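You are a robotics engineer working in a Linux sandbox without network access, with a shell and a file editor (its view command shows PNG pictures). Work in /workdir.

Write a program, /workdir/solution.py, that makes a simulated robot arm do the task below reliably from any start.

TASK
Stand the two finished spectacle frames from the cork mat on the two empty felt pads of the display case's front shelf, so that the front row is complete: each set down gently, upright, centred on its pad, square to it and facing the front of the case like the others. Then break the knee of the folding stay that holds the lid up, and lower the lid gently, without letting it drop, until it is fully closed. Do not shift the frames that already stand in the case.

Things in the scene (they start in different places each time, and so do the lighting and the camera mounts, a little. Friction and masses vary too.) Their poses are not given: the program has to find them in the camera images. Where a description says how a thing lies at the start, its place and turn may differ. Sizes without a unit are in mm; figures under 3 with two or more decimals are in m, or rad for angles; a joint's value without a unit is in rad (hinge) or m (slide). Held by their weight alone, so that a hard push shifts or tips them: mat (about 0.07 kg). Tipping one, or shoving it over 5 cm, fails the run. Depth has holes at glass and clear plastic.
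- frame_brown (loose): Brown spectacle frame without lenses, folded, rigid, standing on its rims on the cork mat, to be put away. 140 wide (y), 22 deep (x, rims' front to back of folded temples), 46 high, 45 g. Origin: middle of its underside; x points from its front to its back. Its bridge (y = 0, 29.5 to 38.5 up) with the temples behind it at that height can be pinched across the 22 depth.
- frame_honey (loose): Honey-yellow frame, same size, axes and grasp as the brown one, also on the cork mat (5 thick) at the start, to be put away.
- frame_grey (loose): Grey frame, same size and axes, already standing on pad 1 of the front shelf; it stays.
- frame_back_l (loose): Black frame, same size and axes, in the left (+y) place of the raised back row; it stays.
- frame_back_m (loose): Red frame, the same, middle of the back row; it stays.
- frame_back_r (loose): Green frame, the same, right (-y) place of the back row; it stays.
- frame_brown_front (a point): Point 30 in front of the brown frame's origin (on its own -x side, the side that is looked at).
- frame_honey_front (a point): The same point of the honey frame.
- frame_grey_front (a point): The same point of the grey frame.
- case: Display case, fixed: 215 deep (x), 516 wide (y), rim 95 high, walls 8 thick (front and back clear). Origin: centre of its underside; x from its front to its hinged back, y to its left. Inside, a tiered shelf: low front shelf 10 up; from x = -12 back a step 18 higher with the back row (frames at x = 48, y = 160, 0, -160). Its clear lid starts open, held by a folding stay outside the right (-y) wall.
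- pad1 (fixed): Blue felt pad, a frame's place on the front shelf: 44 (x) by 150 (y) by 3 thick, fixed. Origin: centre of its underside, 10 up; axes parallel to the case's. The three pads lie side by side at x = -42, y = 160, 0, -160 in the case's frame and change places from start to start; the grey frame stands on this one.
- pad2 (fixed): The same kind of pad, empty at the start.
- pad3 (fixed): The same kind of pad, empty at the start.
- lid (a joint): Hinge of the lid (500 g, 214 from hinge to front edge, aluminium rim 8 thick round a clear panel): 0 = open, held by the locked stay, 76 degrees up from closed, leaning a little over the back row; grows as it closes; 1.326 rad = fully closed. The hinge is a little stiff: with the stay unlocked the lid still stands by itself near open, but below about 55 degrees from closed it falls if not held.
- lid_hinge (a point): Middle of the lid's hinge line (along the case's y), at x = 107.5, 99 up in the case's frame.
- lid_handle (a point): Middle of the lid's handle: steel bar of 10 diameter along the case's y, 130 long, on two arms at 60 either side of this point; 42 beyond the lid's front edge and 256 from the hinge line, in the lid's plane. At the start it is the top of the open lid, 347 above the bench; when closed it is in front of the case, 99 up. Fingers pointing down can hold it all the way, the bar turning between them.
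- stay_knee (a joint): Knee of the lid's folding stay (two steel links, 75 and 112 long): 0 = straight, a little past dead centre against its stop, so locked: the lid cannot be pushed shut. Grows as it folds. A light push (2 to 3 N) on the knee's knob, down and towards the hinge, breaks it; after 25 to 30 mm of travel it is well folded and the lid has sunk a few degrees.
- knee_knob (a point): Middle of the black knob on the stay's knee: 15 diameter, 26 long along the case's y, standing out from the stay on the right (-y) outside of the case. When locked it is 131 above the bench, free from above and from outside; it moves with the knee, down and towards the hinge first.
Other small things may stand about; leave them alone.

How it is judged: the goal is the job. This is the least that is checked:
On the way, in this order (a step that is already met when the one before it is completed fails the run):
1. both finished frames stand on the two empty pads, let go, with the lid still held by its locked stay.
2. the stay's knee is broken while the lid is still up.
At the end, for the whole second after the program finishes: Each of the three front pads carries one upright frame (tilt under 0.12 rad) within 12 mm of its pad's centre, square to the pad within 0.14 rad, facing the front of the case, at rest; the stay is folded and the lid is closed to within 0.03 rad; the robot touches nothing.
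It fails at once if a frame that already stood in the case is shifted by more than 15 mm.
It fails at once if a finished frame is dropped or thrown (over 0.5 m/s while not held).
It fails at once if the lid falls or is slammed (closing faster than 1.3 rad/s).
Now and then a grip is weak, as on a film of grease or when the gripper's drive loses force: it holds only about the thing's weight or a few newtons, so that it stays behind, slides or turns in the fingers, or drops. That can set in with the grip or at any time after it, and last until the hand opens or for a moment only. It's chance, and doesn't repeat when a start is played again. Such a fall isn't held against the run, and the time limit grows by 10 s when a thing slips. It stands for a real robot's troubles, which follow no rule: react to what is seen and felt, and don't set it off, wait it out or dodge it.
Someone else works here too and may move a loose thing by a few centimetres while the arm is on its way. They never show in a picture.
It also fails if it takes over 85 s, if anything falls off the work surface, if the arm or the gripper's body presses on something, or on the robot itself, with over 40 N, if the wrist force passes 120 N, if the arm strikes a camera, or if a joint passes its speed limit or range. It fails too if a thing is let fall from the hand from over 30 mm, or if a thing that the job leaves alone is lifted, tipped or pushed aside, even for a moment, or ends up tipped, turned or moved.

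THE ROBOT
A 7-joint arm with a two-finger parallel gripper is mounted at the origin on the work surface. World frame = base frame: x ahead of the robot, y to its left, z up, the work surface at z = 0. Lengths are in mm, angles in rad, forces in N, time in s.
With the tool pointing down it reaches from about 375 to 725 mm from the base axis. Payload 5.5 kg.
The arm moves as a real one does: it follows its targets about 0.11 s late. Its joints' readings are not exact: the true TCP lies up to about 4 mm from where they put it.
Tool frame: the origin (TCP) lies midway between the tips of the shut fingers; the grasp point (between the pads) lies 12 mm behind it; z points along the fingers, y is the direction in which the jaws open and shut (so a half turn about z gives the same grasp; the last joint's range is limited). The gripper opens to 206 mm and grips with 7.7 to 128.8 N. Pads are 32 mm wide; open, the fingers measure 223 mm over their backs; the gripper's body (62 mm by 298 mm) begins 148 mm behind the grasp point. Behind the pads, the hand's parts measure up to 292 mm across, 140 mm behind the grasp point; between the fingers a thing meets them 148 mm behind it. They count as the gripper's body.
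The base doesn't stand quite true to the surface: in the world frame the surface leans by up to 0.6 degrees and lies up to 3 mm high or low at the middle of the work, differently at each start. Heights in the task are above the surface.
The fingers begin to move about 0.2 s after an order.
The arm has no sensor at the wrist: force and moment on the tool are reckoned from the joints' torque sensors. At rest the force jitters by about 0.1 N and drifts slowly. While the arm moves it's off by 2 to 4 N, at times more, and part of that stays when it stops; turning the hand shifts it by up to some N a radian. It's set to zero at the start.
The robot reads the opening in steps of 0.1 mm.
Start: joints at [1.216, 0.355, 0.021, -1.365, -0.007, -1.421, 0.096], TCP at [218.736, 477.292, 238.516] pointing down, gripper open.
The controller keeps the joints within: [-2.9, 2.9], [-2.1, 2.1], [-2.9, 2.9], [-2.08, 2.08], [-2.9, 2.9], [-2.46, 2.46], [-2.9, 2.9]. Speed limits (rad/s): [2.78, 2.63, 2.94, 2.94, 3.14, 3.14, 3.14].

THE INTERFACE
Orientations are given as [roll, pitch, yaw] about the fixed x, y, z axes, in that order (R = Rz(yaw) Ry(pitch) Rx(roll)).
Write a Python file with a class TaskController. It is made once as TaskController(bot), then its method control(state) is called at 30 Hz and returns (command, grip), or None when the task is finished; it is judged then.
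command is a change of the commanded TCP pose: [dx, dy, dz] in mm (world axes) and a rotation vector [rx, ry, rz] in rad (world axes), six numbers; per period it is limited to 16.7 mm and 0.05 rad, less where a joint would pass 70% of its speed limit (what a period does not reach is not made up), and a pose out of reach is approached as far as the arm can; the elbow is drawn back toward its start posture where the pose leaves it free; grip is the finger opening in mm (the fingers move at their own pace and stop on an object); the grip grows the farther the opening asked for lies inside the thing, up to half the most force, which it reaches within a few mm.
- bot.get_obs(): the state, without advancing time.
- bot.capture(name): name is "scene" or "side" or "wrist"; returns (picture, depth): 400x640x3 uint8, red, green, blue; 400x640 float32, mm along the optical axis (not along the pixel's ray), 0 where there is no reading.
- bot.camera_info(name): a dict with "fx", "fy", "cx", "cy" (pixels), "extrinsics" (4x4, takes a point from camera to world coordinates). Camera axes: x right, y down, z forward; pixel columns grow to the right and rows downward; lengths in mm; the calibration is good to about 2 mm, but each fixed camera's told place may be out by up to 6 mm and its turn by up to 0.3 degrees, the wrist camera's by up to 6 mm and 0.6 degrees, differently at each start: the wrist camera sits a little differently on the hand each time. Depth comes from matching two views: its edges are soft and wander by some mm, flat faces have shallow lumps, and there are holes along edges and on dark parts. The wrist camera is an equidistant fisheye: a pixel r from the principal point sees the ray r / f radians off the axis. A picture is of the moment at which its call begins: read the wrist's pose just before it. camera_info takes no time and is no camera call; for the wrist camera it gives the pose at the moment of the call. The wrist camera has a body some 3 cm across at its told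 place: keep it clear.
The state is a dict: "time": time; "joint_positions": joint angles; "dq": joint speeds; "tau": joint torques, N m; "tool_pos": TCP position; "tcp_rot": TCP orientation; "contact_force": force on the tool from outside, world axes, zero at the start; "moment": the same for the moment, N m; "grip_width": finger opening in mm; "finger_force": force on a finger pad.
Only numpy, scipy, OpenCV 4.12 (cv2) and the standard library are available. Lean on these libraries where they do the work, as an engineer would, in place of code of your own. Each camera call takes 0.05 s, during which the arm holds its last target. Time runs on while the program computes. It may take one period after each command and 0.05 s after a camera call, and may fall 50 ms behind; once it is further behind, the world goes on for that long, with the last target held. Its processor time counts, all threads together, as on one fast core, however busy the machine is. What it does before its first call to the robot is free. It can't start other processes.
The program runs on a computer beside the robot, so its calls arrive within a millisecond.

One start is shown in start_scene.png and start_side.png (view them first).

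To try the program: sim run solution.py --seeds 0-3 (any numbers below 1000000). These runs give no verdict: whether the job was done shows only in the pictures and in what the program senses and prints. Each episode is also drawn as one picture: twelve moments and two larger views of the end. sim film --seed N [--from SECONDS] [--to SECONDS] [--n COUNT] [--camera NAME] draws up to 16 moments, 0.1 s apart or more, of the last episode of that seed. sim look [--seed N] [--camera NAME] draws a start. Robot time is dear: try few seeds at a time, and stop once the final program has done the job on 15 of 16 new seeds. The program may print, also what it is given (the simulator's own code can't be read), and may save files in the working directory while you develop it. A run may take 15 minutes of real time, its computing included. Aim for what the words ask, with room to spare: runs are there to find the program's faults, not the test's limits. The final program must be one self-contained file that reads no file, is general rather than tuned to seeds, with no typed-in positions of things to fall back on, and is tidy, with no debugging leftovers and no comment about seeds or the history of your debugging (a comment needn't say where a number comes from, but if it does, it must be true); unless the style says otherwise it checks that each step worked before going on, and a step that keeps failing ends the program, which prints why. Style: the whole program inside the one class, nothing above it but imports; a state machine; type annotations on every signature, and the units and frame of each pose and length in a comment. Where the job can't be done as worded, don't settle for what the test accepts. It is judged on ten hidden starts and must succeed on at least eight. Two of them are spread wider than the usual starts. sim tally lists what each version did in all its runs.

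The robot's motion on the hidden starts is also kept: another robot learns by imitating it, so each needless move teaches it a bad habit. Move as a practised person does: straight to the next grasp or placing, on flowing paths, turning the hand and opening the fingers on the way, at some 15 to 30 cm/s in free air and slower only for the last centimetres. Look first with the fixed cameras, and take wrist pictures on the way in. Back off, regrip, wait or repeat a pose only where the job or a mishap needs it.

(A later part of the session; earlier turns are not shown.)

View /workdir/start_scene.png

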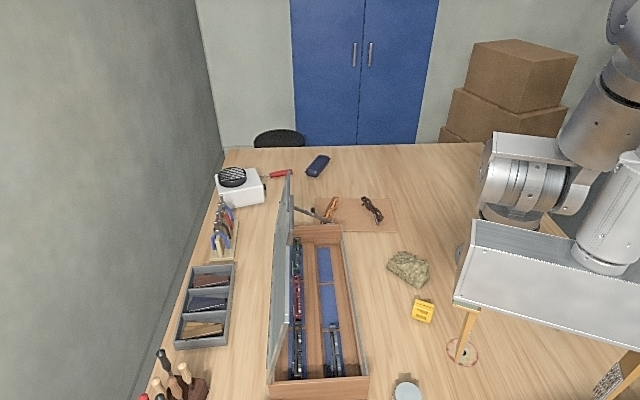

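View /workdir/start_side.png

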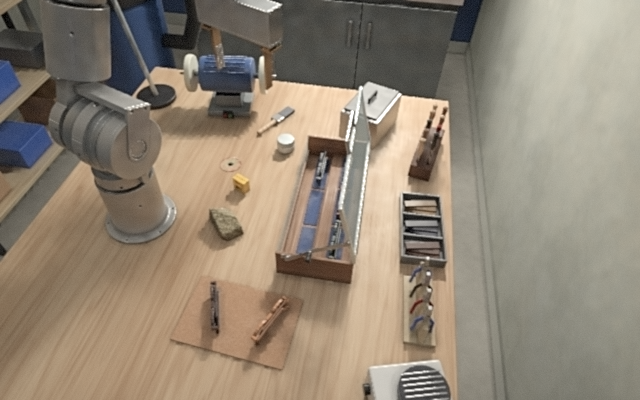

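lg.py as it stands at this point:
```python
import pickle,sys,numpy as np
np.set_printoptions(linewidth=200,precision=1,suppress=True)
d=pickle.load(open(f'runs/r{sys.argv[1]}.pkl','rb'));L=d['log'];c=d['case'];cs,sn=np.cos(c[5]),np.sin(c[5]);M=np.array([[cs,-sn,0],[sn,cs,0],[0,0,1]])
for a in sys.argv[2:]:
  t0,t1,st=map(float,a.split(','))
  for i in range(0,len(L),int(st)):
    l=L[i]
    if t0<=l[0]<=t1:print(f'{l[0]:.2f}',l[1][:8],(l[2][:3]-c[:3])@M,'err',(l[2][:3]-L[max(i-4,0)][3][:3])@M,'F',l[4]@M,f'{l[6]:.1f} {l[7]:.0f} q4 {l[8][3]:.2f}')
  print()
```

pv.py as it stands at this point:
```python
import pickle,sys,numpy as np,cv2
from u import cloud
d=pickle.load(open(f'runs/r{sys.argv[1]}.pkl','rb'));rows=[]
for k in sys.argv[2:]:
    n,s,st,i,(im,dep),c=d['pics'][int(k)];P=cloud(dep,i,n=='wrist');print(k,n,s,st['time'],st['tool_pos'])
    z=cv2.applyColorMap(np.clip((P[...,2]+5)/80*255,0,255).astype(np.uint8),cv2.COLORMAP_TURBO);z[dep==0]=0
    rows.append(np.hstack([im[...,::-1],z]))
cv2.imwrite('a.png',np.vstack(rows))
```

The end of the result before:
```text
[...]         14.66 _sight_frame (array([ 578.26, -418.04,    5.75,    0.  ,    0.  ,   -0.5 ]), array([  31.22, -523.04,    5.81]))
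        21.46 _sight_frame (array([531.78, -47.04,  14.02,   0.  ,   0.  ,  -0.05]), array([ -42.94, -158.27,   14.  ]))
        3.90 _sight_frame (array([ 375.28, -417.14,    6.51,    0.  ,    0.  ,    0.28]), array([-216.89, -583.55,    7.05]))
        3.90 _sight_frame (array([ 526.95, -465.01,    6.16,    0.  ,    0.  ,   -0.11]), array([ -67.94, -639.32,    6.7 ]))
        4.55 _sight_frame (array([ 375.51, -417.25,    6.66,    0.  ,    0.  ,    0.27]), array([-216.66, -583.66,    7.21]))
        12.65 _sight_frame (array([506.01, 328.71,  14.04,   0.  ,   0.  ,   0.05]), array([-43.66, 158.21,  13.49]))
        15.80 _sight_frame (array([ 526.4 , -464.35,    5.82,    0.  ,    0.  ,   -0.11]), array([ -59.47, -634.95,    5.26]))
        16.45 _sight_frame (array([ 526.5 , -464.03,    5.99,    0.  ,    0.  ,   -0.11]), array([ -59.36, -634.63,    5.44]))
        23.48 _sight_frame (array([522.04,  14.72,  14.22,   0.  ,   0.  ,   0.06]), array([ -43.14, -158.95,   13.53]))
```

```bash
cd /workdir; awk '/^seed 11: ran/,/saved/' out.txt | grep -E "handle|fit_case"; python3 lg.py 15 31.5,33,3;  python3 lg.py 13 28.9,29.8,1 31.9,32.4,1; python3 pv.py 15 -1 -8; grep "_sight_handle" all.txt | awk '{print $NF}' | tr '\n' ' '
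```

View /workdir/a.png

```text
        0.10 _fit_case [506.27  91.53  -0.68   0.     0.    -0.1 ]
        0.10 _fit_case [504.05  97.74  -0.21   0.     0.    -0.07]
        8.48 _fit_case [501.89  96.46  -8.56   0.     0.    -0.08]
        18.95 _fit_case [502.33  97.68  -8.35   0.     0.    -0.08]
        23.38 _fit_case [505.06  95.59  -9.     0.     0.    -0.08]
    25.37 take_handle w=0.4 ff=0.0
        27.37 _sight_handle (array([ 15.14,   0.  , 338.57]), 1.203)
    28.15 grip_handle w=50.0 ff=0.0
        33.98 _sight_handle (array([-70.2 ,   0.  , 291.92]), 0.826)
    33.98 take_handle w=36.0 ff=0.0
        34.97 _sight_handle (array([-154.83,    0.  ,  100.08]), 0.004)
    37.28 grip_handle w=50.0 ff=0.0
        39.52 _sight_handle (array([-71.62,   0.  , 296.32]), 0.834)
    39.52 take_handle w=36.0 ff=0.0
        40.50 _sight_handle (array([-154.1 ,    0.  ,   99.95]), 0.004)
    42.85 grip_handle w=50.0 ff=0.0
        45.12 _sight_handle (array([-71.59,   0.  , 295.21]), 0.831)
    45.12 take_handle w=36.0 ff=0.0
        46.10 _sight_handle (array([-154.16,    0.  ,   99.95]), 0.004)
    48.45 grip_handle w=50.0 ff=0.0
        50.72 _sight_handle (array([-72.51,   0.  , 294.92]), 0.828)
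31.52 lower_li [-154.     0.3   84.1] err [-2.8  0.3  0.4] F [-5.3 -4.7  1.1] 8.9 18 q4 -1.94
31.62 lower_li [-154.1    0.3   82.8] err [-2.7  0.3  0.4] F [-4.2 -7.   0.8] 8.9 18 q4 -1.94
31.72 lower_li [-154.1    0.3   81.9] err [-2.7  0.3  0.4] F [-3.2 -9.   1.2] 8.9 18 q4 -1.94
31.82 lower_li [-154.2    0.3   81.1] err [-2.8  0.3  0.3] F [-2.6 -9.4  1. ] 8.9 18 q4 -1.94
31.92 lower_li [-154.2    0.3   80.4] err [-2.8  0.3  0.3] F [-3.7 -8.7  1.4] 8.9 18 q4 -1.94
32.02 lower_li [-154.2    0.3   79.7] err [-2.8  0.3  0.4] F [-4.7 -7.   1.2] 8.9 18 q4 -1.94
32.12 lower_li [-154.2    0.3   79. ] err [-2.8  0.3  0.3] F [-4.9 -6.1  1.4] 8.9 18 q4 -1.94
32.22 lower_li [-154.2    0.3   78.2] err [-2.8  0.3  0.3] F [-5.6 -4.6  1.1] 8.9 18 q4 -1.95
32.32 lower_li [-154.2    0.3   77.5] err [-2.8  0.3  0.3] F [-6.3 -3.8  1.2] 8.9 18 q4 -1.95
32.42 lower_li [-154.2    0.3   76.8] err [-2.8  0.3  0.3] F [-6.9 -2.3  1.1] 8.9 18 q4 -1.95
32.52 leave [-154.2    0.3   76.5] err [-2.7  0.3  0.7] F [-7.8  1.5 26.4] 8.9 18 q4 -1.95
32.62 leave [-154.3    0.3   76.5] err [-2.7  0.3 -0.1] F [-5.5  4.5 24.4] 8.9 18 q4 -1.95
32.72 leave [-153.6    0.3   76.4] err [-2.   0.3 -0.2] F [0.  1.7 1.2] 17.5 0 q4 -1.95
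32.82 leave [-153.3    0.    76.4] err [-1.7  0.  -0.1] F [0.2 2.3 1.6] 33.3 0 q4 -1.95
32.92 leave [-153.2   -0.3   76.5] err [-1.6 -0.3 -0.1] F [0.2 2.6 1.5] 35.6 0 q4 -1.95

28.90 grip_han [ 32.1  -0.6 324.7] err [ 0.2 -0.6  0.2] F [0.7 1.6 1.2] 34.1 0 q4 -1.40
28.93 grip_han [ 32.2  -0.6 323.6] err [-0.  -0.6 -0. ] F [0.9 1.5 0.9] 26.3 0 q4 -1.40
28.97 grip_han [ 32.3  -0.5 322.9] err [-0.  -0.5 -0.1] F [1.  1.9 1.1] 18.5 0 q4 -1.40
29.00 grip_han [ 32.4  -0.4 322.6] err [ 0.  -0.4 -0. ] F [1.1 1.7 1.2] 13.9 0 q4 -1.40
29.03 grip_han [ 32.6  -0.4 322.6] err [ 0.2 -0.4  0.2] F [0.9 1.8 1.8] 11.7 0 q4 -1.40
29.07 grip_han [ 32.8  -0.4 322.6] err [ 0.3 -0.4  0.2] F [0.4 1.8 2.1] 10.6 1 q4 -1.40
29.10 grip_han [ 32.8  -0.4 322.6] err [ 0.3 -0.4  0.2] F [-2.8  1.9  4.3] 10.1 2 q4 -1.40
29.13 grip_han [ 32.7  -0.4 322.6] err [ 0.3 -0.4  0.2] F [-3.9  2.   6.8] 9.8 10 q4 -1.40
29.17 grip_han [ 32.7  -0.4 322.6] err [ 0.3 -0.4  0.2] F [-4.3  3.4  8.1] 9.7 13 q4 -1.40
29.20 lower_li [ 32.7  -0.4 322.6] err [ 0.3 -0.4  0.2] F [-4.6  3.7  9.1] 9.7 14 q4 -1.40
29.23 lower_li [ 32.7  -0.4 322.6] err [ 0.3 -0.4  0.2] F [-5.1  4.6 10.2] 9.7 14 q4 -1.40
29.27 lower_li [ 32.7  -0.4 322.6] err [ 0.3 -0.4  0.2] F [-5.1  4.9 10.9] 9.7 14 q4 -1.40
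29.30 lower_li [ 32.7  -0.4 322.6] err [ 0.3 -0.4  0.2] F [-5.   4.7 11. ] 9.7 14 q4 -1.40
29.33 lower_li [ 32.7  -0.4 322.6] err [ 0.6 -0.4  0.2] F [-4.7  5.1 12.6] 9.7 14 q4 -1.40
29.37 lower_li [ 32.6  -0.5 322.5] err [ 1.2 -0.5  0.3] F [-6.6  7.9 23.4] 9.7 14 q4 -1.40
29.40 lower_li [ 32.5  -0.5 322.3] err [ 2.1 -0.5  0.3] F [-6.8  9.6 27.8] 9.7 14 q4 -1.40
29.43 lower_li [ 32.2  -0.6 322. ] err [ 3.  -0.6  0.4] F [-5.5 10.9 27.3] 9.7 13 q4 -1.41
29.47 lower_li [ 31.2  -0.7 321.5] err [ 3.8 -0.7  0.4] F [-5.4 13.4 24.8] 9.7 13 q4 -1.41
29.50 lower_li [ 29.7  -0.8 320.8] err [ 4.2 -0.8  0.3] F [-4.6 13.3 23.3] 9.7 13 q4 -1.41
29.53 lower_li [ 27.5  -0.9 320. ] err [ 4.4 -0.9  0.1] F [-3.5 15.1 21.3] 9.7 13 q4 -1.42
29.57 lower_li [ 24.9  -0.9 319. ] err [ 4.4 -0.9 -0.1] F [-3.7 15.2 18.5] 9.7 13 q4 -1.42
29.60 lower_li [ 21.8  -0.9 317.8] err [ 4.3 -0.9 -0.4] F [-2.  13.8 15.2] 9.7 12 q4 -1.43
29.63 lower_li [ 18.3  -0.9 316.4] err [ 4.1 -0.9 -0.6] F [-0.5 12.4 11.4] 9.7 12 q4 -1.44
29.67 lower_li [ 14.5  -0.9 314.8] err [ 3.9 -0.9 -0.9] F [-0.  10.9  7.9] 9.7 12 q4 -1.44
29.70 lower_li [ 10.4  -0.9 313. ] err [ 3.7 -0.9 -1.1] F [0.8 9.7 6.8] 9.8 11 q4 -1.45
29.73 lower_li [  6.1  -0.9 311. ] err [ 3.4 -0.9 -1.4] F [1.8 7.4 4.5] 9.8 11 q4 -1.46
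29.77 lower_li [  1.5  -0.9 308.7] err [ 3.2 -0.9 -1.6] F [2.1 5.4 2.8] 9.8 11 q4 -1.47
29.80 lower_li [ -3.3  -1.  306.3] err [ 3.1 -1.  -1.7] F [2.  5.5 2.1] 9.8 11 q4 -1.48

31.90 lower_li [-148.4   -1.9   86.1] err [-0.9 -1.9 -0.1] F [  3.3 -16.1   0.9] 9.7 18 q4 -1.96
31.93 lower_li [-148.4   -1.9   85.4] err [-0.9 -1.9 -0.1] F [  3.5 -16.9   1. ] 9.7 18 q4 -1.96
31.97 lower_li [-148.4   -1.9   84.8] err [-0.9 -1.9 -0.1] F [  3.3 -16.5   1.2] 9.7 18 q4 -1.96
32.00 lower_li [-148.5   -1.9   84.3] err [-0.9 -1.9 -0.1] F [  3.2 -16.4   1.4] 9.7 18 q4 -1.96
32.03 lower_li [-148.5   -1.9   83.7] err [-0.9 -1.9 -0.1] F [  3.1 -16.3   1.6] 9.7 18 q4 -1.96
32.07 lower_li [-148.5   -1.9   83.3] err [-0.9 -1.9 -0.1] F [  3.2 -16.2   1.8] 9.7 18 q4 -1.96
32.10 lower_li [-148.5   -1.9   82.9] err [-0.9 -1.9 -0. ] F [  3.5 -16.3   1.7] 9.7 18 q4 -1.96
32.13 leave [-148.5   -1.8   82.5] err [-0.9 -1.8 -0. ] F [  2.2 -14.9   7.2] 9.7 18 q4 -1.96
32.17 leave [-148.5   -1.8   82.2] err [-0.9 -1.8  0.1] F [  0.9 -14.   30.6] 9.7 18 q4 -1.96
32.20 leave [-148.5   -1.8   82.1] err [-0.9 -1.8  0.3] F [ 1.9 -9.9 36.6] 9.7 18 q4 -1.96
32.23 leave [-148.5   -1.8   82.1] err [-0.9 -1.8  0.6] F [ 2.6 -9.7 36.6] 9.7 18 q4 -1.96
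32.27 leave [-148.5   -1.8   82.1] err [-0.9 -1.8 -0.4] F [ 3.4 -7.8 35.8] 9.7 18 q4 -1.96
32.30 leave [-148.5   -1.8   82.1] err [-0.9 -1.8 -0.4] F [ 3.6 -7.1 35.7] 9.7 18 q4 -1.96
32.33 leave [-148.5   -1.8   82.1] err [-0.9 -1.8 -0.4] F [ 2.9 -6.7 36.1] 9.7 18 q4 -1.96
32.37 leave [-148.8   -1.5   82. ] err [-1.2 -1.5 -0.5] F [-0.3 -0.9  1.7] 12.6 0 q4 -1.96
32.40 leave [-149.1   -0.9   81.9] err [-1.4 -0.9 -0.6] F [-0.6  0.1  0.8] 18.4 0 q4 -1.96

-1 wrist leave 50.7167 [362.23602874 108.76785972 142.02744091]
-8 wrist take_handle 27.3667 [502.01342383  77.41555577 379.13301513]
1.245) -0.005) 1.246) -0.002) 1.225) -0.001) 1.265) 0.001) 1.259) 0.002) 1.248) 0.003) 1.209) -0.003) 1.221) -0.002) 1.203) 0.826) 0.004) 0.834) 0.004) 0.831) 0.004) 0.828) 1.253) 0.0) 1.221) 0.001) 1.228) -0.001) 1.242) 0.002) 1.229) -0.001)
```

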